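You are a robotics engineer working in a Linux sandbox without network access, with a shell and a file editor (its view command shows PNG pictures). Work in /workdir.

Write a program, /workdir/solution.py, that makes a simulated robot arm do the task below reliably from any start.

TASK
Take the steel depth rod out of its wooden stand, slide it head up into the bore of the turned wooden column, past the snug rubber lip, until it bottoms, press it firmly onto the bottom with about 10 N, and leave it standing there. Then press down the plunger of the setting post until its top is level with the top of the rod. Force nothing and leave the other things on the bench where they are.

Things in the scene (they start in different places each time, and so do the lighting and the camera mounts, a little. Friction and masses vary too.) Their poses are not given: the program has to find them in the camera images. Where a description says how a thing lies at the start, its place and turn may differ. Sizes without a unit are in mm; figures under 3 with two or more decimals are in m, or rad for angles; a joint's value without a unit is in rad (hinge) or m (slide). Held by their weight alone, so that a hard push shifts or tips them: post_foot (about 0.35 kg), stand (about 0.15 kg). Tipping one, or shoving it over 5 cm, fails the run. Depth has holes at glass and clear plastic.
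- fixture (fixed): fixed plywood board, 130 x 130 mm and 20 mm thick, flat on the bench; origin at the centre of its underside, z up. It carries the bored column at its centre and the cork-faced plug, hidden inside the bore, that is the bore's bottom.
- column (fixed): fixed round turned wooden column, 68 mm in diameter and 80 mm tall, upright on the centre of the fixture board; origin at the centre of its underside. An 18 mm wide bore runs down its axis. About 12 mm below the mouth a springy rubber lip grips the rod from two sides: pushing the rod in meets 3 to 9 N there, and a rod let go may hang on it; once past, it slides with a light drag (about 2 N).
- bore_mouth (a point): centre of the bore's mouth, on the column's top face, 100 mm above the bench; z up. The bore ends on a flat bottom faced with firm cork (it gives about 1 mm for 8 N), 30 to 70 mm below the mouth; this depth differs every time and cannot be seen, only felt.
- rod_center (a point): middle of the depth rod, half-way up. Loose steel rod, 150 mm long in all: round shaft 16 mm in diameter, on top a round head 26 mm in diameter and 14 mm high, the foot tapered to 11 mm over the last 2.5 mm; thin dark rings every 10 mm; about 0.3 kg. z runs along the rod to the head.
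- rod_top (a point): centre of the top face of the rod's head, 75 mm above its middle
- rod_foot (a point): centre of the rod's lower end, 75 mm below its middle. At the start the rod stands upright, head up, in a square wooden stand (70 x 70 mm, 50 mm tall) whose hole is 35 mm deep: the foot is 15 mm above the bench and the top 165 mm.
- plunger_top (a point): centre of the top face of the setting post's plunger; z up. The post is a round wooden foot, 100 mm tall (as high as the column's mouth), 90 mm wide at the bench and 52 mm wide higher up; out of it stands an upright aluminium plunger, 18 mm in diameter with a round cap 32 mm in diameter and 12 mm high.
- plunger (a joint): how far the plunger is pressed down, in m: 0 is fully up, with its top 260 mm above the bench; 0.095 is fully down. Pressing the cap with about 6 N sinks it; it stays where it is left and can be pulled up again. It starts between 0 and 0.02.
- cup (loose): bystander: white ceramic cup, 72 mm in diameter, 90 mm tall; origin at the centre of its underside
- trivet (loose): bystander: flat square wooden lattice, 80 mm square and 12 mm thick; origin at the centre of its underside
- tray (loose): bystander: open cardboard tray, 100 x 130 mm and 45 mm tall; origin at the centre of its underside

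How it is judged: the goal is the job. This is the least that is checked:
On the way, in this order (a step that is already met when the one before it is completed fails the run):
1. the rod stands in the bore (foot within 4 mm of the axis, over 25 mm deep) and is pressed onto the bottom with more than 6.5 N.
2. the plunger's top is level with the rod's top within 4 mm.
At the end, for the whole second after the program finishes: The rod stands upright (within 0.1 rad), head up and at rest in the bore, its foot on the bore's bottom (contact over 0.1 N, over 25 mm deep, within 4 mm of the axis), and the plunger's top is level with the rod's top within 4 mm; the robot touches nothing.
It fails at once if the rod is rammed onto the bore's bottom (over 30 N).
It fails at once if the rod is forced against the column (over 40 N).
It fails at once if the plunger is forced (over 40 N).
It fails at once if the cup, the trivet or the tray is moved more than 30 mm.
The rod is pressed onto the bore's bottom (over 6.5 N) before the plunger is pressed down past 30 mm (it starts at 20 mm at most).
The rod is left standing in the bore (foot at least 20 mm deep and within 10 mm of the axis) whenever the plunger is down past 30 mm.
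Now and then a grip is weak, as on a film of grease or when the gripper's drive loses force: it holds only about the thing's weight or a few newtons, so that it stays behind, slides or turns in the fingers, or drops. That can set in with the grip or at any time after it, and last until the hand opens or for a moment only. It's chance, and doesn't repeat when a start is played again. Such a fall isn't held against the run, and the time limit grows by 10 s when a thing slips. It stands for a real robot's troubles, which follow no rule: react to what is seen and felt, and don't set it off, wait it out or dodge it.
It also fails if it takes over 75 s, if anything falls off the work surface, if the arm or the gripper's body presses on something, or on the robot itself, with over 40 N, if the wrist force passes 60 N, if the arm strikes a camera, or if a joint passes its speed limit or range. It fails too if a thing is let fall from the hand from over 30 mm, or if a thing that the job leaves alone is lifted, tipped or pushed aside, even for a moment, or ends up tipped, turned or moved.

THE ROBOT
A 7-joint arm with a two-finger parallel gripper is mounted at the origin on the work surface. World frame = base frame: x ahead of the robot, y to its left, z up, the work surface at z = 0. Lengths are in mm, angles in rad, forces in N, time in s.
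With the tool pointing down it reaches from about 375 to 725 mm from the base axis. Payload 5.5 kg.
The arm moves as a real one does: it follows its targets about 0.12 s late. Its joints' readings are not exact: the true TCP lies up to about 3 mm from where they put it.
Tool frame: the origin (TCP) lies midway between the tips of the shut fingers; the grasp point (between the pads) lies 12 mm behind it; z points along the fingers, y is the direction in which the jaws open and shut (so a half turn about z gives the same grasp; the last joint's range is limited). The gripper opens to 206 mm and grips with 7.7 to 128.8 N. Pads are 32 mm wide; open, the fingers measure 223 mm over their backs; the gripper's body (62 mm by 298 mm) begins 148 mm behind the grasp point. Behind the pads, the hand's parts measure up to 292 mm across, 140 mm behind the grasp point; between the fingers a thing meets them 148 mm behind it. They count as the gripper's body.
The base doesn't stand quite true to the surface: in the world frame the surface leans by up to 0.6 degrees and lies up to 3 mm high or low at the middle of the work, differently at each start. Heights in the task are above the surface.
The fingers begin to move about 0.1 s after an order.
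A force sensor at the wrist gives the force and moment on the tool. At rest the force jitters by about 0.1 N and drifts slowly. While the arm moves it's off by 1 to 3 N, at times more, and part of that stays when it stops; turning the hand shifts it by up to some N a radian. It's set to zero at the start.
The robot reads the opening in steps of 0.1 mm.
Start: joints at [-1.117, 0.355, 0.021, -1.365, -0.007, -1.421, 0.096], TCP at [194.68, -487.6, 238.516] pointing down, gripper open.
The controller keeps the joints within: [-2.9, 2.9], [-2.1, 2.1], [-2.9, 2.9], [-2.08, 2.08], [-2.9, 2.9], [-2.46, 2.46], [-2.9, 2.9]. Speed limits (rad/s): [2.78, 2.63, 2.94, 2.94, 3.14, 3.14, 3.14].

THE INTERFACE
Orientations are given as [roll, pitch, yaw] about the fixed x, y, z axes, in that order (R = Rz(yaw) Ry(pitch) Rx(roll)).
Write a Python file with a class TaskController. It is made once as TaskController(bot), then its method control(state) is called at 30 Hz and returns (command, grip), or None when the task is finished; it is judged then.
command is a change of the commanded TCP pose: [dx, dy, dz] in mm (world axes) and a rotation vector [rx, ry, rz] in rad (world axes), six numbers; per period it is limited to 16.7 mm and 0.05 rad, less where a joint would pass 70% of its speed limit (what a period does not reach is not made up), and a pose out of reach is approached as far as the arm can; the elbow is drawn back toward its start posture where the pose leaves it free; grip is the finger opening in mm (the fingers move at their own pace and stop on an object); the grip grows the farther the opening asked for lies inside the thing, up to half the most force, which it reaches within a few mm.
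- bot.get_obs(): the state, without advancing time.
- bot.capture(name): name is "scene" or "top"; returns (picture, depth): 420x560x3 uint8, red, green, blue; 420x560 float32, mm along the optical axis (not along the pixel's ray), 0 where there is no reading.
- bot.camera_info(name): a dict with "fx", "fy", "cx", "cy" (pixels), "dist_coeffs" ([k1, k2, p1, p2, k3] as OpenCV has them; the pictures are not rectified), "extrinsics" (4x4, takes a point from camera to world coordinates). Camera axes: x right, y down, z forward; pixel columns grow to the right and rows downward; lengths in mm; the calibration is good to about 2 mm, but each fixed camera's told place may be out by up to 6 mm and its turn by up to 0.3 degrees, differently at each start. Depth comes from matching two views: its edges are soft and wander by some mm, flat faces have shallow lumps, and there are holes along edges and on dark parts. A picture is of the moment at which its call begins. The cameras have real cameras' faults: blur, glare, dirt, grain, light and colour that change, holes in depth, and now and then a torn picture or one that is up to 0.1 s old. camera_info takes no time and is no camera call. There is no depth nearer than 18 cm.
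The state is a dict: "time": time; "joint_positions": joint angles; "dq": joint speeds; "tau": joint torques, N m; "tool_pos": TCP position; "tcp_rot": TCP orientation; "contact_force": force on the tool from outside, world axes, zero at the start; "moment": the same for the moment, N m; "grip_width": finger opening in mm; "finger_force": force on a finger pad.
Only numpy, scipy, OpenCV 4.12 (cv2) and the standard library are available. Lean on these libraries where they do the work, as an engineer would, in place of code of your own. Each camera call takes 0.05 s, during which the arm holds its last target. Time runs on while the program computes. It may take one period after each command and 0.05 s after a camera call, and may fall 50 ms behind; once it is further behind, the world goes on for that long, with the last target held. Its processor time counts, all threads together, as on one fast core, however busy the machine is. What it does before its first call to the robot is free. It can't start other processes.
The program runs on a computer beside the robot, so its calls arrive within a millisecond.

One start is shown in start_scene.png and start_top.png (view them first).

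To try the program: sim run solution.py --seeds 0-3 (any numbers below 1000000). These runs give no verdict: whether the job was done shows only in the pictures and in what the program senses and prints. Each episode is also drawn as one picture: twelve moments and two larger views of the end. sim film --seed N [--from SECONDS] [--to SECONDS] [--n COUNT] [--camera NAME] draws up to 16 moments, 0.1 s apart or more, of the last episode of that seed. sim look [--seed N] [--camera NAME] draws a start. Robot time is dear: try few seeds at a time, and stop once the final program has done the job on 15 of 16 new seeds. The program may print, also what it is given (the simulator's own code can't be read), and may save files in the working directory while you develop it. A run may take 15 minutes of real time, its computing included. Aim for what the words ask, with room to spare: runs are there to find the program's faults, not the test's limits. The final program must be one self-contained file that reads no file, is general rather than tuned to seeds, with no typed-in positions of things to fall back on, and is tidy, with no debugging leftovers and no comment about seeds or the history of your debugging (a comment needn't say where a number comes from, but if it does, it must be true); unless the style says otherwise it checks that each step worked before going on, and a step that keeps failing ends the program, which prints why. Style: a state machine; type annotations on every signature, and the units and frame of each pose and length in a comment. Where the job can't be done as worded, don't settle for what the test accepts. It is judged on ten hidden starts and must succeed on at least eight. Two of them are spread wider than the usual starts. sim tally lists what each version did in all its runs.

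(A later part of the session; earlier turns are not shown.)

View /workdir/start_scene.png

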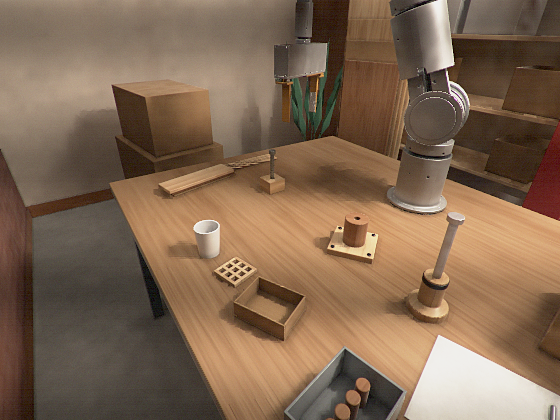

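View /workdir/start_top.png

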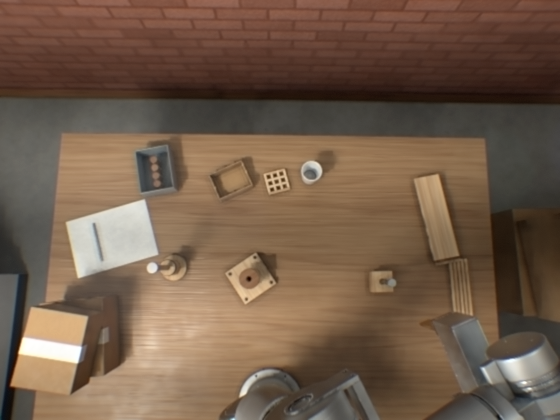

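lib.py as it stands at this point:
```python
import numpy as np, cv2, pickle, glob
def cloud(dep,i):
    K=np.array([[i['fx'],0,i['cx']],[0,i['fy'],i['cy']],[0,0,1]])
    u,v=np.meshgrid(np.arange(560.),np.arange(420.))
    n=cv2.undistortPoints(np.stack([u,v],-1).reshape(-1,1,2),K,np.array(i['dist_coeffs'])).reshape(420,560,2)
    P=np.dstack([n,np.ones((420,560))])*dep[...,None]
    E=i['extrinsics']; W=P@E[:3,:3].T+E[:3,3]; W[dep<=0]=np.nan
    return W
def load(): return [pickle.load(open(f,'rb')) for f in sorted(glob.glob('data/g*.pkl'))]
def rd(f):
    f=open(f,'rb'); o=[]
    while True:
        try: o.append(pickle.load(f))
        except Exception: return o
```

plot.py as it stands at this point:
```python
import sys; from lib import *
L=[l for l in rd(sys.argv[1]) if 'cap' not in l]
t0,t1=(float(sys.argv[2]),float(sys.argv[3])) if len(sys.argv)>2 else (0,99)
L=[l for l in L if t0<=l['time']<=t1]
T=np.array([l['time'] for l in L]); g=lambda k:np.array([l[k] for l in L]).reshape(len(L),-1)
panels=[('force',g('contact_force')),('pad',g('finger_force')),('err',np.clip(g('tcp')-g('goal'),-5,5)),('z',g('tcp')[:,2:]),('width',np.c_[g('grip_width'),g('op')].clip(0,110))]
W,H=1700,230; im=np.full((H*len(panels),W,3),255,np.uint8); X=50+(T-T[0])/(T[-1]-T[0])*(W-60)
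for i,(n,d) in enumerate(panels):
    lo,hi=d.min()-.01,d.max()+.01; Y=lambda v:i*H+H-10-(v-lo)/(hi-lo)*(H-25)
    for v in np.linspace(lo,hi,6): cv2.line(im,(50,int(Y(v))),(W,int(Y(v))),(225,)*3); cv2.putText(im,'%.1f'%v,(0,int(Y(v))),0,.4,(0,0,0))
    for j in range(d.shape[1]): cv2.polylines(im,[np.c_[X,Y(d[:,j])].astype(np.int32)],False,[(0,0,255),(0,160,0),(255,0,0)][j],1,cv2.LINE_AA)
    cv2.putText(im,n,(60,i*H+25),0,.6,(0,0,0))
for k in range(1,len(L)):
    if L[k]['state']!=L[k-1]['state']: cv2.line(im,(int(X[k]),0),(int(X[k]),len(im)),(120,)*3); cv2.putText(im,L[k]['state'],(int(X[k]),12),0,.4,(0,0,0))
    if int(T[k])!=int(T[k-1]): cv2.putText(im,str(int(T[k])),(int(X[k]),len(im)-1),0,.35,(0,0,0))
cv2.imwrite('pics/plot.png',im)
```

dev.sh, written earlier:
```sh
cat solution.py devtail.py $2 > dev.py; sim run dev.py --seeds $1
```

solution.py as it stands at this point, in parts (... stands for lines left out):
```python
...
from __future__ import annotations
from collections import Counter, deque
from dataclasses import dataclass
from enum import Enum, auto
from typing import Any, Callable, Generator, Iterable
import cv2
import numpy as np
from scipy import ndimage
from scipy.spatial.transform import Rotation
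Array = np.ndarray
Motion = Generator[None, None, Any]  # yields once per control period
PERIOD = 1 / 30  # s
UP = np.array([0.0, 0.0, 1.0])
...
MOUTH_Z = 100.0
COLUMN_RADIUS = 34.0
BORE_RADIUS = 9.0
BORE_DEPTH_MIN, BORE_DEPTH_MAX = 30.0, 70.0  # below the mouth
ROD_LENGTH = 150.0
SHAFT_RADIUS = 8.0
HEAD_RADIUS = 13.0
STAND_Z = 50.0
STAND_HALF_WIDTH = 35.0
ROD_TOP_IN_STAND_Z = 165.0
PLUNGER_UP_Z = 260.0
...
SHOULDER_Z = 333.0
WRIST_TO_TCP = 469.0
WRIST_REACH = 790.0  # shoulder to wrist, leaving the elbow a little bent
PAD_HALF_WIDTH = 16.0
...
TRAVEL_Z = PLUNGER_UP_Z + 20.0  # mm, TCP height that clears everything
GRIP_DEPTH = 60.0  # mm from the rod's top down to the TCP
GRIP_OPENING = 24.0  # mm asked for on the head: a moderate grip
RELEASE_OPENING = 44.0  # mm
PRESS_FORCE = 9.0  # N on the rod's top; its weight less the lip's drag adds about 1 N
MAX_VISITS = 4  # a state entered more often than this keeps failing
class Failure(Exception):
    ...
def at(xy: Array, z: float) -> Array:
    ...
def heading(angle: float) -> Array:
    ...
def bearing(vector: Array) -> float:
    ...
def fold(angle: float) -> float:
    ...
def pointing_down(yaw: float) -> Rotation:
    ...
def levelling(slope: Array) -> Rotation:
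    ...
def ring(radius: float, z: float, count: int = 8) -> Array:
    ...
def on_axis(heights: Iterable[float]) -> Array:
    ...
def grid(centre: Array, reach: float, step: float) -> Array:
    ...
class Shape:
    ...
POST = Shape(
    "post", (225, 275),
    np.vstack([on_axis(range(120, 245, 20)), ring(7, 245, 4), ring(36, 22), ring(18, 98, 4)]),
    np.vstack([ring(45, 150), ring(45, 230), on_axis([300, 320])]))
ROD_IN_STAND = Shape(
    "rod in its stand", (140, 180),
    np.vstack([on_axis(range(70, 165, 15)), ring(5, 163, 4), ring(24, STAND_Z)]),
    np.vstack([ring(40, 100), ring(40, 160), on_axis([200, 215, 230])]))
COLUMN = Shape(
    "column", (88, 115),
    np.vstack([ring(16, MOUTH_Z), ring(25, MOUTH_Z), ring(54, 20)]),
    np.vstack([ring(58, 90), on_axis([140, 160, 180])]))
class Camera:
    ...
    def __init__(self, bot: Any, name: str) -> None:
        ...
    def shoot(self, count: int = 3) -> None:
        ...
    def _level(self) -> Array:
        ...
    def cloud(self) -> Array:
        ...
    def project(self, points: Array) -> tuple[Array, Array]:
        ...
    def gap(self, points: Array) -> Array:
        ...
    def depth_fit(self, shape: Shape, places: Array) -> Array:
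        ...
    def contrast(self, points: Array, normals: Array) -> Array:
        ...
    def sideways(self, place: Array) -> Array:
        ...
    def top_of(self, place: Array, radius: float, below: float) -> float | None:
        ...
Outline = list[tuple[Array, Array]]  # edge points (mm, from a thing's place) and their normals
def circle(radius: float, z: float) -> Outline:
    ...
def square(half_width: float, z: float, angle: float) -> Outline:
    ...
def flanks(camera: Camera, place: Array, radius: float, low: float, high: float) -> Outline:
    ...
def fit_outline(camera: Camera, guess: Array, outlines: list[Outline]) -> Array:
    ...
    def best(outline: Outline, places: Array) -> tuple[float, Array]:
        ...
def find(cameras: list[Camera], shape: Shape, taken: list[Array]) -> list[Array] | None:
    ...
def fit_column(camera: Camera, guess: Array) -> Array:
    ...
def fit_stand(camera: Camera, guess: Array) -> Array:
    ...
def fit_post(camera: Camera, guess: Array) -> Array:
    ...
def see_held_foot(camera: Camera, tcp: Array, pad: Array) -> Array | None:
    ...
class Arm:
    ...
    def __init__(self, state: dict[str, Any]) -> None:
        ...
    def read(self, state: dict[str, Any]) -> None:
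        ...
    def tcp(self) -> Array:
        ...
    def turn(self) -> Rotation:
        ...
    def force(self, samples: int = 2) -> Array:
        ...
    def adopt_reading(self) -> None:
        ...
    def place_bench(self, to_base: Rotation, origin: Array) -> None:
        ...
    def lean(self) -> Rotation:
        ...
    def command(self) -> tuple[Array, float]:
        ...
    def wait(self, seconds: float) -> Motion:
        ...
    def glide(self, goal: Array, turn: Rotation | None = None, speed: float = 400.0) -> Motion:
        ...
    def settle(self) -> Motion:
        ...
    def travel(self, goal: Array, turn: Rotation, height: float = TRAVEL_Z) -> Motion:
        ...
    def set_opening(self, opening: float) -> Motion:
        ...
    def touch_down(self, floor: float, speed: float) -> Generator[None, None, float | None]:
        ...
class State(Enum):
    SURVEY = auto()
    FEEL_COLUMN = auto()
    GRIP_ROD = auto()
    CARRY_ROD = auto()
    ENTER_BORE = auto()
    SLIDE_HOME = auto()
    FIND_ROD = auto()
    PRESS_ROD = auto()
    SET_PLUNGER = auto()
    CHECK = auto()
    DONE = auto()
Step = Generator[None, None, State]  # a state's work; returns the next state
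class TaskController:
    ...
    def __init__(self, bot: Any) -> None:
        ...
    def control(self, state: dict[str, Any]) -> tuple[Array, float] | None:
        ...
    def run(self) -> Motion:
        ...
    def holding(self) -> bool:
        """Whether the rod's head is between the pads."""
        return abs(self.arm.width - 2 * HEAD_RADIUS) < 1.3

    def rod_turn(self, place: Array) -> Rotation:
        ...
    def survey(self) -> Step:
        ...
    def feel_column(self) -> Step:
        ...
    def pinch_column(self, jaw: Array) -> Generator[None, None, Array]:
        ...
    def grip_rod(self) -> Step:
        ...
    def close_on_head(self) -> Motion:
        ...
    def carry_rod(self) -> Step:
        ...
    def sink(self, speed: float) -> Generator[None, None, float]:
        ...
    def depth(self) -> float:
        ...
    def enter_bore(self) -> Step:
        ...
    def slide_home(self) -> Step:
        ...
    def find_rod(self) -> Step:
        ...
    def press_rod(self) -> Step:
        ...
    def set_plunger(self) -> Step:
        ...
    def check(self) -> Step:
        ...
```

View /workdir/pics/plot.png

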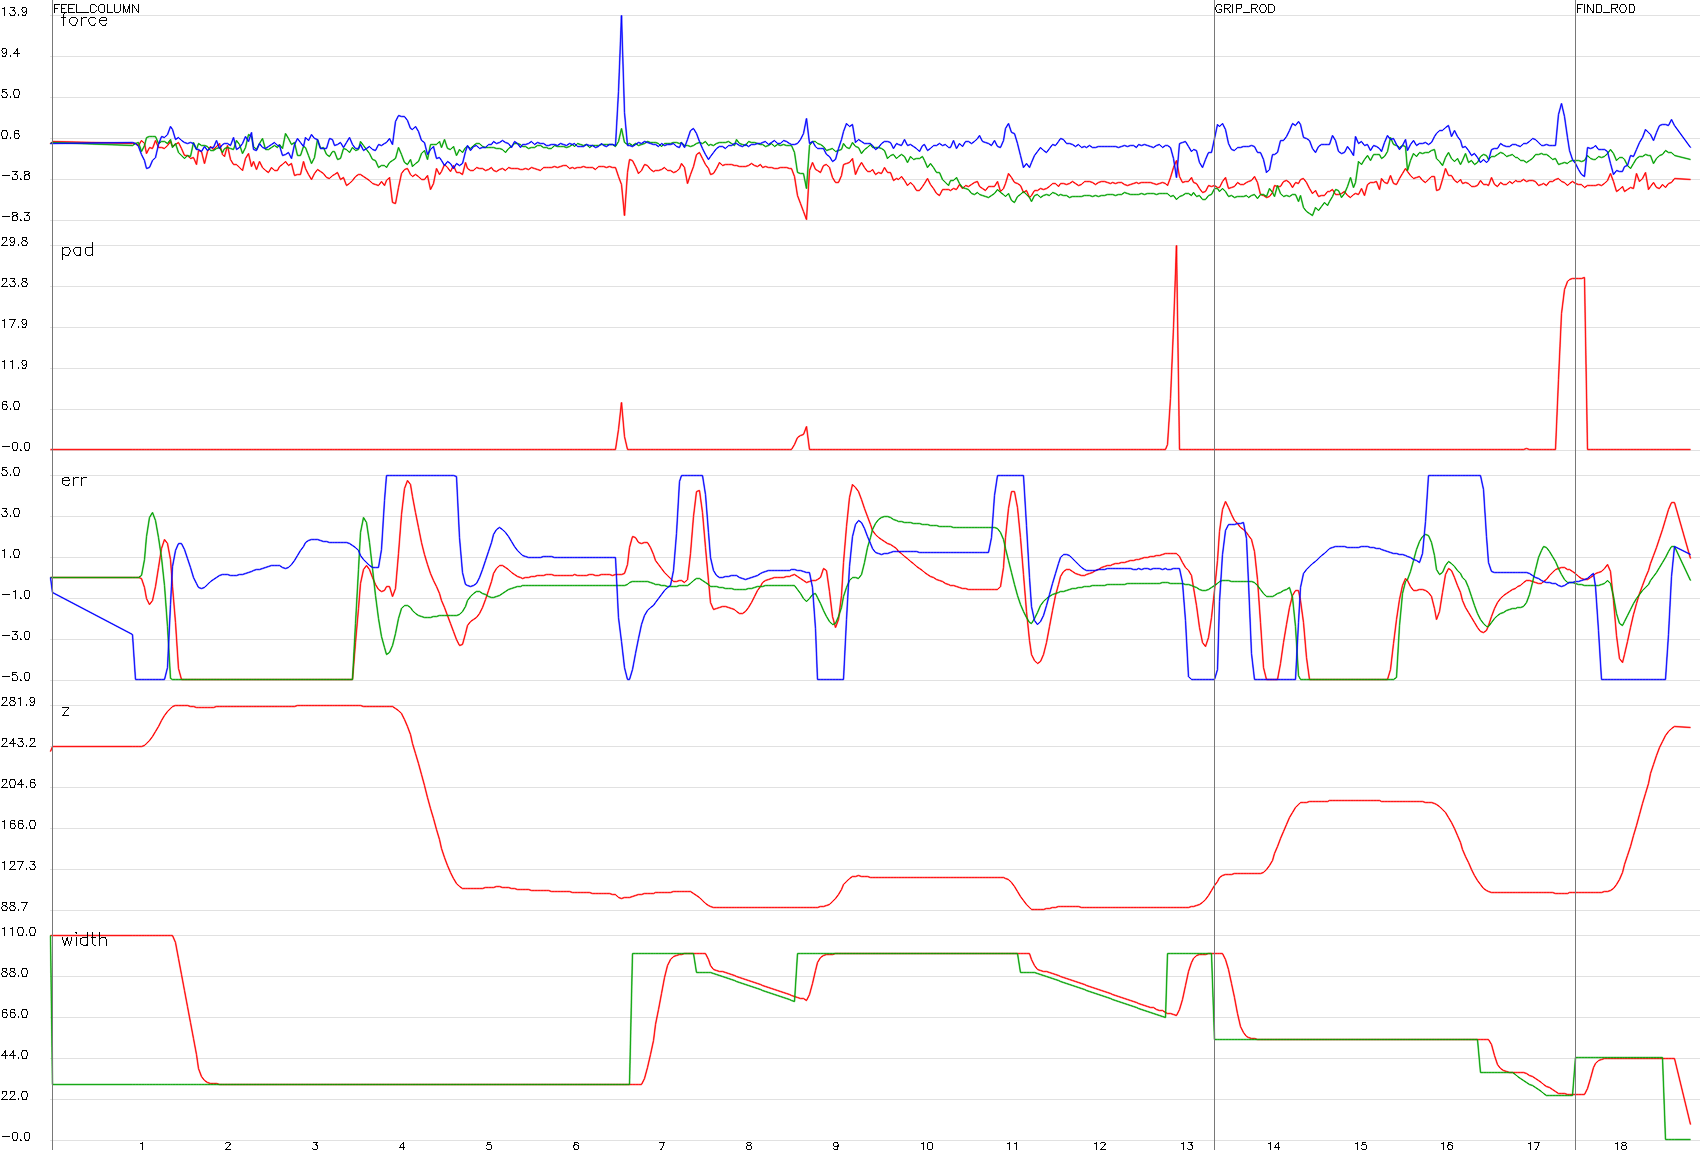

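```bash
cd /workdir; cat > dump.py <<'E'
import sys; from lib import *
np.set_printoptions(precision=2,suppress=True,linewidth=200)
L=[l for l in rd(sys.argv[1]) if 'cap' not in l]
for l in L[::int(sys.argv[4]) if len(sys.argv)>4 else 1]:
    if float(sys.argv[2])<=l['time']<=float(sys.argv[3]): print('%.2f'%l['time'],l['state'][:5],l['tcp'],l['tcp']-l['goal'],l['contact_force'],'op %.1f w %.1f pad %.2f'%(l['op'],l['grip_width'],l['finger_force']))
E
f=$(ls -t data/r*.log|head -1); python3 dump.py $f 8.8 9.2; python3 dump.py $f 12.7 13.1;  python3 dump.py $f 16.9 17.7
```

```text
8.82 FEEL_ [505.16   4.27  91.31] [-0.12 -0.81 -2.5 ] [-2.77  0.17 -0.28] op 100.0 w 90.8 pad 0.00
8.85 FEEL_ [505.4    4.49  91.41] [-0.12 -0.96 -5.42] [-2.95 -0.05 -0.52] op 100.0 w 95.4 pad 0.00
8.88 FEEL_ [505.79   4.64  91.63] [ 0.   -1.27 -8.88] [-3.15 -0.13 -0.58] op 100.0 w 97.8 pad 0.00
8.92 FEEL_ [506.52   4.8   92.03] [  0.43  -1.6  -12.47] [-2.34 -0.38 -0.57] op 100.0 w 98.9 pad 0.00
8.95 FEEL_ [506.73   4.98  92.78] [  0.34  -1.92 -15.72] [-2.27 -0.72 -1.23] op 100.0 w 99.5 pad 0.00
8.98 FEEL_ [505.98   5.18  94.14] [ -0.7   -2.17 -18.03] [-2.59 -0.7  -1.36] op 100.0 w 99.7 pad 0.00
9.02 FEEL_ [505.01   5.43  96.44] [ -1.89  -2.3  -18.75] [-3.64 -0.59 -2.  ] op 100.0 w 99.8 pad 0.00
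9.05 FEEL_ [504.61   5.75  99.7 ] [ -2.45  -2.23 -17.54] [-4.23 -0.87 -1.7 ] op 100.0 w 100.0 pad 0.00
9.08 FEEL_ [505.05   6.16 103.71] [ -2.07  -1.91 -14.29] [-4.25 -0.77 -0.56] op 100.0 w 100.0 pad 0.00
9.12 FEEL_ [506.24   6.63 108.09] [-0.88 -1.45 -9.91] [-3.45 -0.7   0.41] op 100.0 w 100.0 pad 0.00
9.15 FEEL_ [507.88   7.12 112.34] [ 0.76 -0.95 -5.66] [-2.26 -0.04  1.3 ] op 100.0 w 100.0 pad 0.00
9.18 FEEL_ [509.62   7.58 115.95] [ 2.5  -0.5  -2.05] [-2.21 -0.41  2.15] op 100.0 w 100.0 pad 0.00
12.72 FEEL_ [508.17   7.79  91.42] [ 1.05 -0.28  0.42] [-4.33 -5.36 -0.46] op 68.1 w 70.9 pad 0.00
12.75 FEEL_ [508.19   7.8   91.42] [ 1.07 -0.27  0.42] [-4.42 -5.5  -0.18] op 67.6 w 70.3 pad 0.00
12.78 FEEL_ [508.22   7.8   91.42] [ 1.1  -0.27  0.42] [-4.29 -5.39 -0.16] op 67.1 w 69.7 pad 0.00
12.82 FEEL_ [508.24   7.81  91.41] [ 1.12 -0.27  0.41] [-4.23 -5.41 -0.44] op 66.5 w 69.2 pad 0.00
12.85 FEEL_ [508.27   7.81  91.42] [ 1.15 -0.27  0.42] [-4.32 -5.42 -0.19] op 66.0 w 68.6 pad 0.00
12.88 FEEL_ [508.28   7.8   91.41] [ 1.16 -0.27  0.41] [-4.49 -5.4  -0.18] op 100.0 w 68.1 pad 0.82
12.92 FEEL_ [508.28   7.8   91.41] [ 1.16 -0.27  0.41] [-3.62 -5.77 -0.43] op 100.0 w 67.6 pad 7.52
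12.95 FEEL_ [508.28   7.78  91.43] [ 1.16 -0.29  0.43] [-2.64 -5.6  -1.65] op 100.0 w 67.3 pad 17.73
12.98 FEEL_ [508.31   7.76  91.44] [ 1.19 -0.31  0.44] [-1.84 -6.06 -3.65] op 100.0 w 66.9 pad 29.78
13.02 FEEL_ [508.15   7.77  91.44] [ 1.03 -0.3   0.44] [-3.59 -5.74 -0.03] op 100.0 w 69.8 pad 0.00
13.05 FEEL_ [507.83   7.76  91.43] [ 0.71 -0.32 -0.24] [-4.21 -5.59  0.06] op 100.0 w 75.6 pad 0.00
13.08 FEEL_ [507.6    7.73  91.42] [ 0.48 -0.34 -2.1 ] [-4.11 -5.38  0.18] op 100.0 w 82.8 pad 0.00
16.92 GRIP_ [574.25 234.87 105.23] [-0.45 -1.47  0.23] [-4.14 -1.48 -0.2 ] op 34.0 w 36.0 pad 0.00
16.95 GRIP_ [574.32 234.87 105.24] [-0.38 -1.47  0.24] [-4.15 -1.8  -0.3 ] op 33.0 w 36.0 pad 0.00
16.98 GRIP_ [574.45 234.9  105.24] [-0.25 -1.44  0.24] [-3.89 -1.81  0.03] op 32.0 w 36.0 pad 0.00
17.02 GRIP_ [574.55 235.1  105.23] [-0.15 -1.24  0.23] [-4.06 -2.06  0.  ] op 31.0 w 35.6 pad 0.27
17.05 GRIP_ [574.57 235.51 105.17] [-0.13 -0.83  0.17] [-3.97 -1.89  0.19] op 30.0 w 34.7 pad 0.00
17.08 GRIP_ [574.53 236.1  105.1 ] [-0.17 -0.24  0.1 ] [-3.99 -1.66  0.53] op 29.0 w 33.8 pad 0.00
17.12 GRIP_ [574.45 236.75 105.02] [-0.25  0.41  0.02] [-4.1  -1.15  0.44] op 28.0 w 32.9 pad 0.00
17.15 GRIP_ [574.4  237.3  104.94] [-0.29  0.96 -0.06] [-4.51 -1.22  0.06] op 27.0 w 31.9 pad 0.00
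17.18 GRIP_ [574.4  237.68 104.86] [-0.3   1.34 -0.14] [-4.47 -1.07 -0.23] op 26.0 w 31.0 pad 0.00
17.22 GRIP_ [574.49 237.84 104.81] [-0.21  1.5  -0.19] [-4.28 -1.16 -0.24] op 25.0 w 30.0 pad 0.05
17.25 GRIP_ [574.61 237.79 104.78] [-0.09  1.45 -0.22] [-4.55 -1.22 -0.12] op 24.0 w 29.0 pad 0.00
17.28 GRIP_ [574.77 237.61 104.75] [ 0.08  1.27 -0.25] [-4.08 -1.41 -0.18] op 24.0 w 27.9 pad 0.01
17.32 GRIP_ [574.95 237.38 104.73] [ 0.25  1.04 -0.27] [-4.06 -1.68 -0.25] op 24.0 w 27.0 pad 0.02
17.35 GRIP_ [575.09 237.11 104.69] [ 0.39  0.77 -0.31] [-3.85 -1.67 -0.18] op 24.0 w 26.0 pad 0.02
17.38 GRIP_ [575.14 236.8  104.61] [ 0.44  0.46 -0.39] [-3.83 -2.27  3.08] op 24.0 w 25.0 pad 10.23
17.42 GRIP_ [575.18 236.48 104.58] [ 0.48  0.14 -0.42] [-4.11 -2.12  4.29] op 24.0 w 24.7 pad 19.84
17.45 GRIP_ [575.17 236.23 104.63] [ 0.47 -0.11 -0.37] [-4.22 -2.05  2.92] op 24.0 w 24.7 pad 23.31
17.48 GRIP_ [575.1  236.09 104.69] [ 0.4  -0.25 -0.31] [-4.56 -2.14  0.63] op 24.0 w 24.5 pad 24.44
17.52 GRIP_ [575.08 236.09 104.73] [ 0.38 -0.25 -0.27] [-4.28 -1.97 -0.73] op 24.0 w 24.5 pad 24.84
17.55 GRIP_ [575.01 236.08 104.77] [ 0.32 -0.26 -0.23] [-4.11 -1.87 -1.74] op 24.0 w 24.5 pad 24.95
17.58 FIND_ [574.89 236.05 104.79] [ 0.19 -0.29 -0.21] [-4.36 -1.84 -2.17] op 44.0 w 24.5 pad 24.95
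17.62 FIND_ [574.74 236.01 104.81] [ 0.04 -0.33 -0.19] [-4.38 -1.79 -2.84] op 44.0 w 24.5 pad 24.94
17.65 FIND_ [574.65 235.98 104.84] [-0.05 -0.36 -0.16] [-4.46 -1.94 -3.37] op 44.0 w 24.5 pad 24.97
17.68 FIND_ [574.59 235.97 104.89] [-0.1  -0.37 -0.11] [-4.7  -1.83 -3.55] op 44.0 w 24.5 pad 25.00
```

```bash
cd /workdir; python3 - <<'E'
s=open('solution.py').read()
s=s.replace("return abs(self.arm.width - 2 * HEAD_RADIUS) < 1.3","return self.arm.pad_force > 0.2 or self.arm.width > GRIP_OPENING + 0.3")
open('solution.py','w').write(s)
E
sh dev.sh 0; python3 plot.py $(ls -t data/r*.log|head -1) 16 80
```

View /workdir/pics/plot.png

```text
seed 0: ran (30.07 s, 0.49 s of it while the program computed)
  peaks (forces smoothed over 0.04 s; joint_speed as a share of its limit): {'wrist_N': 17.15, 'joint_speed': 0.56}
  printed:
    /workdir/data/r4921854143.log
    0.0 SURVEY 
    0.0 FEEL_COLUMN post [ 551.4 -188.6    0. ] stand [571.8 233.7   0. ] col [505.1   4.9   0. ] slopes [[-0.09, 0.64], [0.02, 0.42]]
    13.5 GRIP_ROD col corr [3.4 2.8 0. ] camdiff [array([3.8, 6.4, 0. ]), array([ 0.3, -2. ,  0. ])]
    18.3 CARRY_ROD 
    20.6 ENTER_BORE foot [ -3.2   1.5 -90. ] seen [ -3.2   1.5 -91.9] grip 23.9 24.549
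    Stopped in ENTER_BORE: the hand met something in its way
seed 0 drawn, picture: /workdir/pics/film_11_0.png
1 run
```

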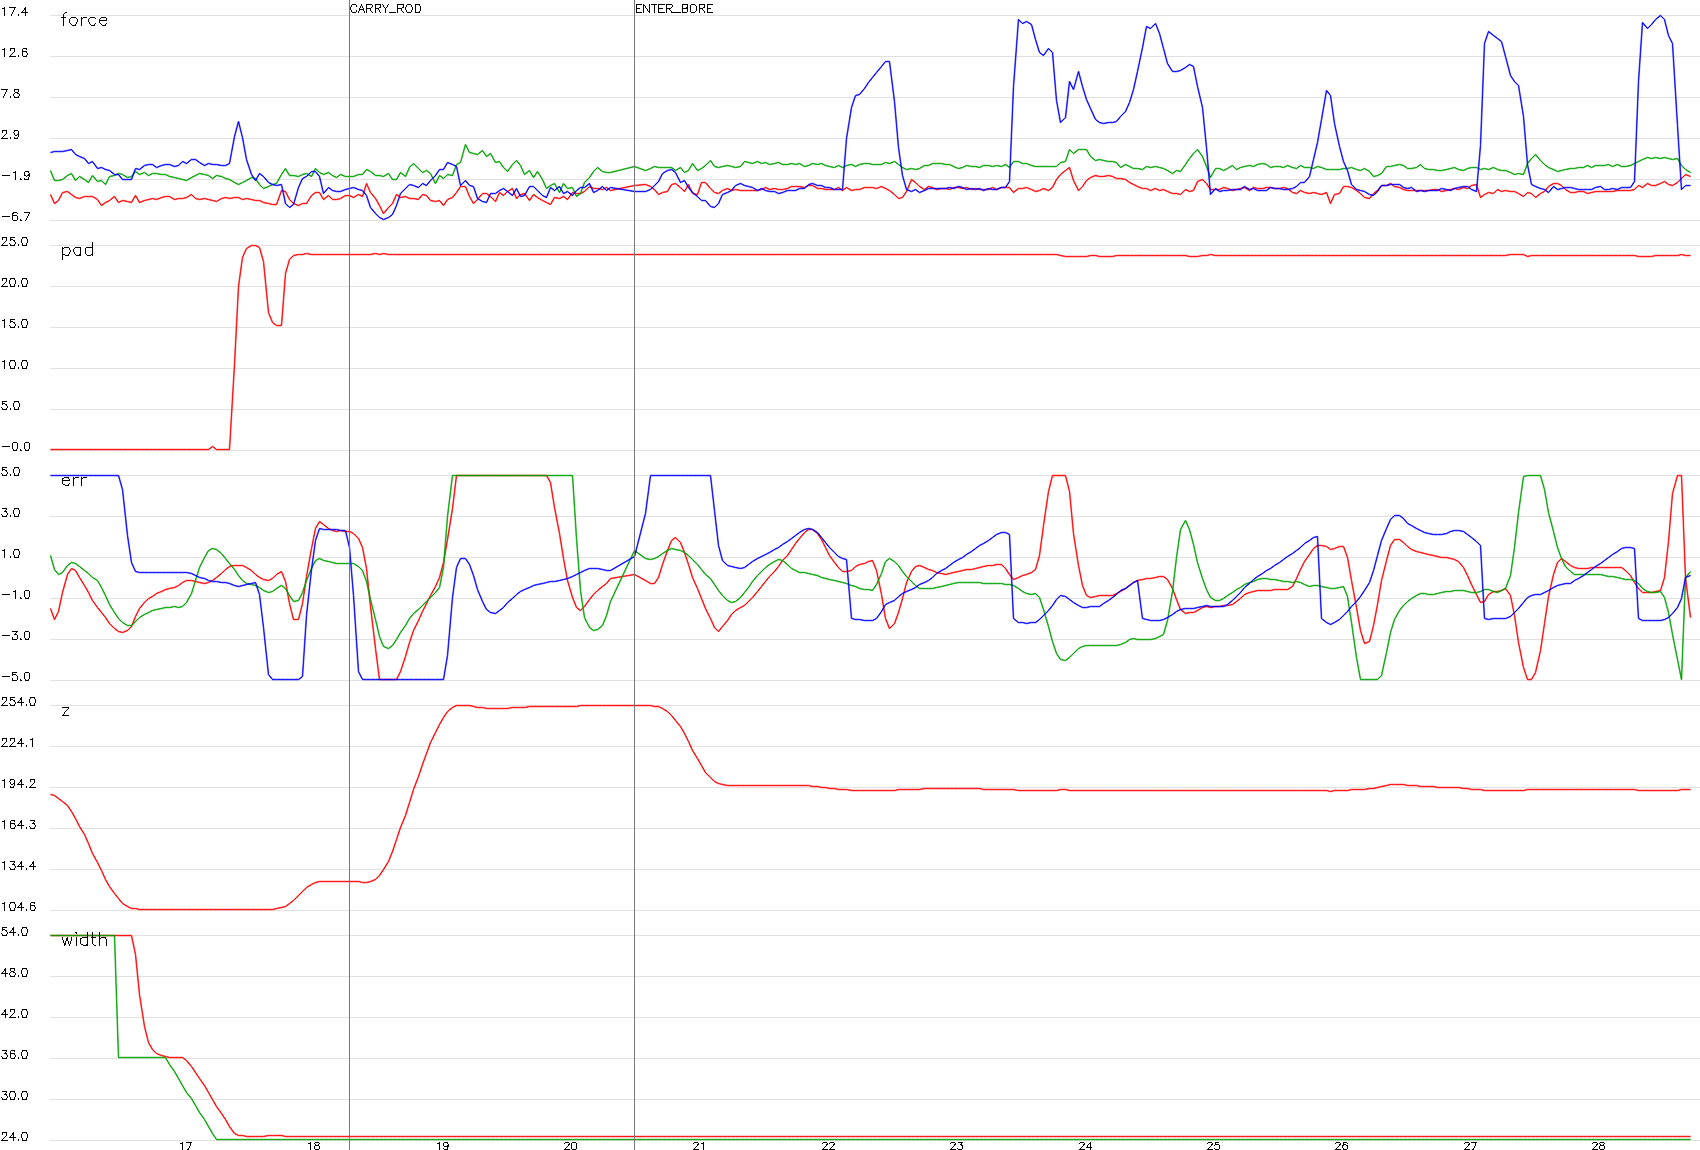

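```bash
cd /workdir; f=$(ls -t data/r*.log|head -1); python3 dump.py $f 20.3 29 3; python3 dump.py $f 8.2 8.9;  cat > held.py <<'E'
import sys; from lib import *
import solution as S
L=rd(sys.argv[1]); k=int(sys.argv[2]) if len(sys.argv)>2 else 0
idx=[i for i,l in enumerate(L) if l.get('cap')=='scene'][5+3*k:8+3*k]
class B:
    def __init__(s,c): s.c=c; s.i=0
    def camera_info(s,n): return s.c[0]['info']
    def capture(s,n): s.i+=1; return s.c[s.i%len(s.c)]['img']
cam=S.Camera(B([L[i] for i in idx]),'scene'); st=L[idx[-1]+2]; cam.axes,cam.eye=st['cams'][0]
tcp=st['tcp']; pad=S.heading(st['tcp_rot'][2]); foot=S.see_held_foot(cam,tcp,pad); print(tcp,foot,st['col'],pad)
P=np.vstack([tcp,foot if foot is not None else tcp,tcp-90*S.UP,st['col']+S.ring(9,100),st['col']+S.ring(34,100,16)]); px=cam.project(P)[0]; c=np.round(px[2]).astype(int); h=70;k=6
im=cv2.resize(cam.colour[c[1]-h:c[1]+h,c[0]-h:c[0]+h,::-1].astype(np.uint8),None,fx=k,fy=k,interpolation=cv2.INTER_CUBIC)
for j,u in enumerate((px-c+h+.5)*k-.5): cv2.circle(im,tuple(np.round(u).astype(int)),2,(0,0,255) if j==1 else (0,255,0),-1)
d=cam.depth[c[1]-h:c[1]+h,c[0]-h:c[0]+h]; z=cam.project(tcp[None])[1][0]
d=cv2.resize(cv2.applyColorMap(np.clip(np.nan_to_num(d-z+100),0,255).astype(np.uint8),cv2.COLORMAP_TURBO),None,fx=k,fy=k,interpolation=0)
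cv2.imwrite('pics/z.png',np.hstack([im,d]))
E
python3 held.py $f
```

View /workdir/pics/z.png

```text
20.33 CARRY [508.25   5.88 253.35] [-0.29 -1.88  0.35] [-2.94 -1.17 -3.2 ] op 24.0 w 24.5 pad 23.86
20.64 ENTER [508.55   8.63 253.31] [-0.14  0.94  3.13] [-2.58 -0.88 -3.35] op 24.0 w 24.5 pad 23.86
20.74 ENTER [509.38   8.4  252.54] [ 0.02  1.03 14.58] [-3.76 -0.57 -2.15] op 24.0 w 24.5 pad 23.86
20.84 ENTER [512.11   8.36 246.59] [ 1.83  1.42 25.49] [-2.52 -0.49 -0.82] op 24.0 w 24.5 pad 23.85
20.94 ENTER [512.37   7.75 232.92] [ 1.22  1.21 27.75] [-3.41 -1.17 -2.08] op 24.0 w 24.5 pad 23.86
21.04 ENTER [511.13   6.95 215.28] [-0.54  0.65 19.54] [-3.73 -0.84 -3.93] op 24.0 w 24.5 pad 23.86
21.14 ENTER [509.72   6.22 201.14] [-1.99 -0.06  6.14] [-2.99  0.31 -5.14] op 24.0 w 24.5 pad 23.85
21.24 ENTER [509.3    5.38 195.85] [-2.41 -0.9   0.85] [-3.23 -0.37 -3.67] op 24.0 w 24.5 pad 23.85
21.34 ENTER [510.08   5.12 195.48] [-1.63 -1.16  0.48] [-3.1  -0.48 -2.67] op 24.0 w 24.5 pad 23.85
21.44 ENTER [510.52   5.82 195.33] [-1.19 -0.47  0.63] [-3.3   0.   -2.78] op 24.0 w 24.5 pad 23.85
21.54 ENTER [511.27   6.58 195.28] [-0.44  0.3   1.03] [-3.15 -0.07 -2.96] op 24.0 w 24.5 pad 23.85
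21.64 ENTER [512.     7.05 195.15] [0.29 0.76 1.35] [-3.02 -0.04 -3.41] op 24.0 w 24.5 pad 23.86
21.74 ENTER [512.8    6.92 195.1 ] [1.09 0.63 1.75] [-3.03 -0.2  -3.27] op 24.0 w 24.5 pad 23.86
21.84 ENTER [513.63   6.55 195.09] [1.92 0.27 2.19] [-2.72 -0.09 -2.96] op 24.0 w 24.5 pad 23.85
21.94 ENTER [514.05   6.43 194.79] [2.34 0.14 2.34] [-2.65 -0.07 -2.45] op 24.0 w 24.5 pad 23.85
22.04 ENTER [513.17   6.23 193.72] [ 1.47 -0.05  1.72] [-3.14 -0.24 -2.84] op 24.0 w 24.5 pad 23.86
22.14 ENTER [512.2    6.06 192.6 ] [ 0.49 -0.22  1.05] [-2.94 -0.3  -3.13] op 24.0 w 24.5 pad 23.85
22.24 ENTER [512.05   5.9  191.99] [ 0.34 -0.39 -2.  ] [-3.26 -0.21  6.5 ] op 24.0 w 24.5 pad 23.83
22.34 ENTER [512.39   5.71 191.91] [ 0.68 -0.57 -2.08] [-2.88 -0.09  8.72] op 24.0 w 24.5 pad 23.83
22.44 ENTER [512.62   5.66 191.85] [ 0.35 -0.36 -1.99] [-2.96 -0.16 10.62] op 24.0 w 24.5 pad 23.84
22.54 ENTER [512.83   5.54 191.8 ] [-2.51  0.94 -1.2 ] [-3.19 -0.09 11.92] op 24.0 w 24.5 pad 23.82
22.64 ENTER [514.32   4.91 192.22] [-1.01  0.31 -0.78] [-4.07 -0.49 -1.43] op 24.0 w 24.5 pad 23.88
22.74 ENTER [515.9    4.21 192.53] [ 0.56 -0.39 -0.47] [-2.34 -0.78 -3.1 ] op 24.0 w 24.5 pad 23.85
22.84 ENTER [515.74   4.05 192.83] [ 0.41 -0.55 -0.17] [-2.74 -0.27 -3.03] op 24.0 w 24.5 pad 23.85
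22.94 ENTER [515.51   4.15 192.87] [ 0.18 -0.45  0.32] [-3.04 -0.08 -3.03] op 24.0 w 24.5 pad 23.85
23.04 ENTER [515.57   4.31 192.82] [ 0.23 -0.29  0.72] [-2.87 -0.4  -3.06] op 24.0 w 24.5 pad 23.85
23.14 ENTER [515.71   4.36 192.78] [ 0.37 -0.24  1.13] [-2.94 -0.35 -3.12] op 24.0 w 24.5 pad 23.85
23.24 ENTER [515.83   4.34 192.74] [ 0.49 -0.26  1.54] [-3.16 -0.59 -2.98] op 24.0 w 24.5 pad 23.85
23.34 ENTER [515.95   4.31 192.71] [ 0.61 -0.29  1.96] [-2.94 -0.42 -3.11] op 24.0 w 24.5 pad 23.85
23.44 ENTER [515.8    4.28 192.5 ] [ 0.46 -0.32  2.2 ] [-2.93 -0.13 -2.91] op 24.0 w 24.5 pad 23.85
23.54 ENTER [515.34   4.08 191.86] [ 0.   -0.52 -2.18] [-2.95  0.12 16.88] op 24.0 w 24.5 pad 23.80
23.64 ENTER [515.58   3.79 191.81] [ 0.24 -0.81 -2.22] [-3.12 -0.26 16.26] op 24.0 w 24.5 pad 23.80
23.74 ENTER [516.     3.89 191.91] [ 2.54 -1.58 -1.86] [-3.02 -0.46 12.64] op 24.0 w 24.5 pad 23.84
23.84 ENTER [515.87   3.99 191.99] [ 7.25 -3.73 -1.09] [-1.96 -0.37  7.36] op 24.0 w 24.5 pad 23.82
23.94 ENTER [512.26   4.05 191.94] [ 4.18 -3.91 -1.06] [-0.56  1.62  9.57] op 24.0 w 24.5 pad 23.60
24.04 ENTER [507.71   4.62 191.54] [-0.37 -3.35 -1.46] [-2.78  1.55  9.04] op 24.0 w 24.5 pad 23.61
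24.14 ENTER [507.16   4.64 191.59] [-0.92 -3.33 -1.41] [-1.48  0.3   5.06] op 24.0 w 24.5 pad 23.64
24.24 ENTER [507.2    4.65 191.59] [-0.88 -3.32 -1.11] [-1.49  0.13  4.73] op 24.0 w 24.5 pad 23.63
24.34 ENTER [507.4    4.68 191.59] [-0.69 -3.29 -0.66] [-1.84 -0.55  5.51] op 24.0 w 24.5 pad 23.65
24.44 ENTER [507.84   4.99 191.54] [-0.25 -2.98 -0.26] [-2.51 -0.61  8.62] op 24.0 w 24.5 pad 23.68
24.54 ENTER [508.04   4.94 191.36] [-0.04 -3.03 -2.07] [-3.03 -0.47 16.07] op 24.0 w 24.5 pad 23.68
24.64 ENTER [508.11   5.08 191.33] [ 0.03 -2.89 -2.09] [-3.27 -0.54 15.2 ] op 24.0 w 24.5 pad 23.70
24.74 ENTER [508.21   5.41 191.46] [-0.55 -0.69 -1.81] [-3.57 -1.19 10.76] op 24.0 w 24.5 pad 23.73
24.84 ENTER [508.29   5.46 191.48] [-1.74  2.81 -1.52] [-3.13 -0.14 11.29] op 24.0 w 24.5 pad 23.69
24.94 ENTER [508.43   3.38 191.53] [-1.6   0.72 -1.47] [-2.18  1.54  9.  ] op 24.0 w 24.5 pad 23.56
25.04 ENTER [508.57   1.69 191.59] [-1.45 -0.97 -1.41] [-3.17 -1.68 -3.68] op 24.0 w 24.5 pad 23.79
25.14 ENTER [508.64   1.63 191.56] [-1.39 -1.03 -1.44] [-2.84 -0.93 -3.29] op 24.0 w 24.5 pad 23.70
25.24 ENTER [508.85   2.06 191.61] [-1.18 -0.6  -0.94] [-3.14 -0.75 -3.11] op 24.0 w 24.5 pad 23.70
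25.34 ENTER [509.31   2.4  191.83] [-0.72 -0.26 -0.27] [-3.22 -0.26 -3.17] op 24.0 w 24.5 pad 23.70
25.44 ENTER [509.38   2.6  191.83] [-0.64 -0.06  0.18] [-3.03 -0.11 -3.26] op 24.0 w 24.5 pad 23.69
25.54 ENTER [509.42   2.53 191.81] [-0.61 -0.12  0.61] [-3.02 -0.41 -2.97] op 24.0 w 24.5 pad 23.70
25.64 ENTER [509.45   2.44 191.79] [-0.58 -0.22  1.04] [-3.06 -0.3  -3.13] op 24.0 w 24.5 pad 23.70
25.74 ENTER [510.41   2.41 191.78] [ 0.39 -0.25  1.48] [-3.27 -0.35 -2.35] op 24.0 w 24.5 pad 23.72
25.84 ENTER [511.42   2.24 191.79] [ 1.4  -0.41  1.94] [-3.46 -0.6   0.46] op 24.0 w 24.5 pad 23.72
25.94 ENTER [511.53   2.18 191.38] [ 1.51 -0.48 -2.19] [-3.51 -0.74  8.57] op 24.0 w 24.5 pad 23.70
26.04 ENTER [511.52   2.15 191.52] [ 1.5  -0.51 -2.04] [-3.55 -0.8   1.94] op 24.0 w 24.5 pad 23.72
26.14 ENTER [510.74   2.32 192.02] [-0.16 -2.22 -1.39] [-2.86 -0.54 -2.59] op 24.0 w 24.5 pad 23.69
26.24 ENTER [509.93   2.67 192.39] [-3.22 -6.7  -0.65] [-4.06 -0.69 -3.31] op 24.0 w 24.5 pad 23.70
26.34 ENTER [512.09   4.07 194.08] [-1.31 -5.84  1.08] [-3.23 -1.53 -3.37] op 24.0 w 24.5 pad 23.70
26.44 ENTER [514.94   7.2  195.83] [ 1.55 -2.71  2.83] [-2.47 -0.37 -2.5 ] op 24.0 w 24.5 pad 23.69
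26.54 ENTER [515.08   8.55 195.87] [ 1.69 -1.37  2.87] [-3.09 -0.35 -2.84] op 24.0 w 24.5 pad 23.70
26.64 ENTER [514.68   9.03 195.11] [ 1.28 -0.88  2.41] [-3.22 -0.57 -3.32] op 24.0 w 24.5 pad 23.70
26.74 ENTER [514.51   9.06 194.4 ] [ 1.11 -0.85  2.15] [-3.23 -0.77 -3.25] op 24.0 w 24.5 pad 23.70
26.84 ENTER [514.38   9.18 193.92] [ 0.99 -0.73  2.12] [-3.32 -0.83 -3.05] op 24.0 w 24.5 pad 23.70
26.94 ENTER [514.3    9.27 193.65] [ 0.9  -0.64  2.3 ] [-2.98 -0.52 -2.97] op 24.0 w 24.5 pad 23.70
27.04 ENTER [513.51   9.22 193.02] [ 0.11 -0.69  2.12] [-2.95 -0.7  -2.72] op 24.0 w 24.5 pad 23.70
27.14 ENTER [512.16   9.23 192.04] [-1.23 -0.68  1.59] [-4.09 -0.75  2.04] op 24.0 w 24.5 pad 23.69
27.24 ENTER [512.69   9.21 191.86] [-0.7  -0.7  -2.02] [-3.6  -0.58 14.98] op 24.0 w 24.5 pad 23.71
27.34 ENTER [512.84   9.36 191.88] [-0.55 -0.55 -1.99] [-3.27 -0.84 12.55] op 24.0 w 24.5 pad 23.75
27.44 ENTER [513.01   9.61 191.94] [-3.17  3.2  -1.5 ] [-3.62 -1.24  9.17] op 24.0 w 24.5 pad 23.77
27.54 ENTER [513.62   9.67 192.14] [-5.34  6.75 -0.86] [-3.58  0.58 -2.55] op 24.0 w 24.5 pad 23.67
27.64 ENTER [516.72   7.2  192.26] [-2.25  4.29 -0.74] [-3.34 -0.22 -3.1 ] op 24.0 w 24.5 pad 23.70
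27.74 ENTER [519.7    4.39 192.59] [ 0.74  1.47 -0.41] [-2.37 -1.06 -3.14] op 24.0 w 24.5 pad 23.70
27.84 ENTER [519.57   3.2  192.69] [ 0.6   0.29 -0.31] [-3.43 -0.65 -2.87] op 24.0 w 24.5 pad 23.70
27.94 ENTER [519.4    3.05 192.67] [0.44 0.14 0.12] [-3.41 -0.55 -3.1 ] op 24.0 w 24.5 pad 23.70
28.04 ENTER [519.44   3.07 192.65] [0.47 0.16 0.55] [-3.32 -0.35 -2.92] op 24.0 w 24.5 pad 23.70
28.14 ENTER [519.46   2.97 192.64] [0.5  0.06 0.99] [-3.33 -0.19 -3.18] op 24.0 w 24.5 pad 23.70
28.24 ENTER [519.45   2.87 192.62] [ 0.48 -0.05  1.42] [-3.23 -0.37 -2.88] op 24.0 w 24.5 pad 23.70
28.34 ENTER [518.72   2.75 192.14] [-0.24 -0.16  1.39] [-3.15 -0.02 -2.17] op 24.0 w 24.5 pad 23.69
28.44 ENTER [518.23   2.22 191.87] [-0.73 -0.7  -2.1 ] [-2.43  0.6  15.88] op 24.0 w 24.5 pad 23.62
28.54 ENTER [518.32   2.22 191.85] [-0.65 -0.7  -2.12] [-2.43  0.57 17.41] op 24.0 w 24.5 pad 23.64
28.64 ENTER [518.46   2.27 191.89] [ 4.08 -2.77 -1.77] [-2.66  0.44 14.1 ] op 24.0 w 24.5 pad 23.65
28.74 ENTER [517.45   2.27 192.52] [0. 0. 0.] [-1.34 -0.82 -2.67] op 24.0 w 24.5 pad 23.71
8.20 FEEL_ [504.48   4.47  91.12] [-0.66 -0.46  0.12] [-2.43 -0.1  -0.03] op 81.5 w 84.1 pad 0.00
8.23 FEEL_ [504.71   4.5   91.19] [-0.44 -0.44  0.19] [-2.43 -0.15  0.21] op 80.9 w 83.6 pad 0.00
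8.27 FEEL_ [504.87   4.52  91.25] [-0.27 -0.42  0.25] [-2.56 -0.02  0.11] op 80.4 w 83.1 pad 0.00
8.30 FEEL_ [504.99   4.52  91.3 ] [-0.15 -0.42  0.3 ] [-2.42 -0.21 -0.02] op 79.9 w 82.5 pad 0.00
8.33 FEEL_ [505.06   4.53  91.32] [-0.08 -0.41  0.32] [-2.56 -0.55  0.14] op 79.3 w 82.0 pad 0.00
8.37 FEEL_ [505.1    4.53  91.33] [-0.04 -0.4   0.33] [-2.67 -0.37  0.13] op 78.8 w 81.4 pad 0.00
8.40 FEEL_ [505.12   4.54  91.34] [-0.02 -0.4   0.34] [-2.71 -0.38  0.22] op 78.3 w 81.0 pad 0.00
8.43 FEEL_ [505.13   4.53  91.34] [-0.02 -0.4   0.34] [-2.8  -0.37  0.26] op 77.7 w 80.4 pad 0.00
8.47 FEEL_ [505.14   4.54  91.34] [-0.   -0.4   0.34] [-2.83 -0.29  0.19] op 77.2 w 79.8 pad 0.00
8.50 FEEL_ [505.15   4.54  91.35] [ 0.01 -0.4   0.35] [-2.54 -0.15  0.19] op 76.7 w 79.4 pad 0.00
8.53 FEEL_ [505.19   4.54  91.36] [ 0.04 -0.4   0.36] [-2.71 -0.12  0.18] op 76.1 w 78.8 pad 0.00
8.57 FEEL_ [505.21   4.54  91.36] [ 0.07 -0.4   0.36] [-2.62 -0.18  0.13] op 75.6 w 78.2 pad 0.00
8.60 FEEL_ [505.24   4.54  91.37] [ 0.1  -0.4   0.37] [-3.15 -0.76  0.14] op 75.1 w 77.8 pad 0.42
8.63 FEEL_ [505.21   4.42  91.36] [ 0.06 -0.52  0.36] [-5.34 -2.8  -0.17] op 100.0 w 77.2 pad 1.72
8.67 FEEL_ [505.11   4.2   91.32] [-0.03 -0.74  0.32] [-6.6  -3.09  0.37] op 100.0 w 76.7 pad 2.06
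8.70 FEEL_ [505.01   3.97  91.28] [-0.13 -0.97  0.28] [-7.23 -2.99  1.19] op 100.0 w 76.1 pad 2.21
8.73 FEEL_ [504.9    3.8   91.24] [-0.25 -1.13  0.24] [-7.88 -4.46  2.47] op 100.0 w 75.7 pad 3.19
8.77 FEEL_ [504.94   3.93  91.23] [-0.2  -1.01  0.23] [-2.83 -0.27  0.07] op 100.0 w 78.5 pad 0.00
8.80 FEEL_ [505.05   4.22  91.25] [-0.16 -0.82 -0.51] [-2.31  0.18  0.23] op 100.0 w 84.4 pad 0.00
8.83 FEEL_ [505.22   4.49  91.31] [-0.15 -0.82 -2.5 ] [-2.74 -0.01 -0.03] op 100.0 w 91.3 pad 0.00
8.87 FEEL_ [505.46   4.69  91.41] [-0.16 -1.02 -5.42] [-3.01 -0.12 -0.45] op 100.0 w 95.7 pad 0.00
8.90 FEEL_ [505.85   4.85  91.62] [-0.06 -1.34 -8.88] [-3.21 -0.4  -0.49] op 100.0 w 97.9 pad 0.00
[508.72736117   9.07974954 253.28476219] [505.54833553  10.54392029 160.08640464] [508.53534724   7.757372     0.        ] [ 0.90829304 -0.4183345   0.        ]
```

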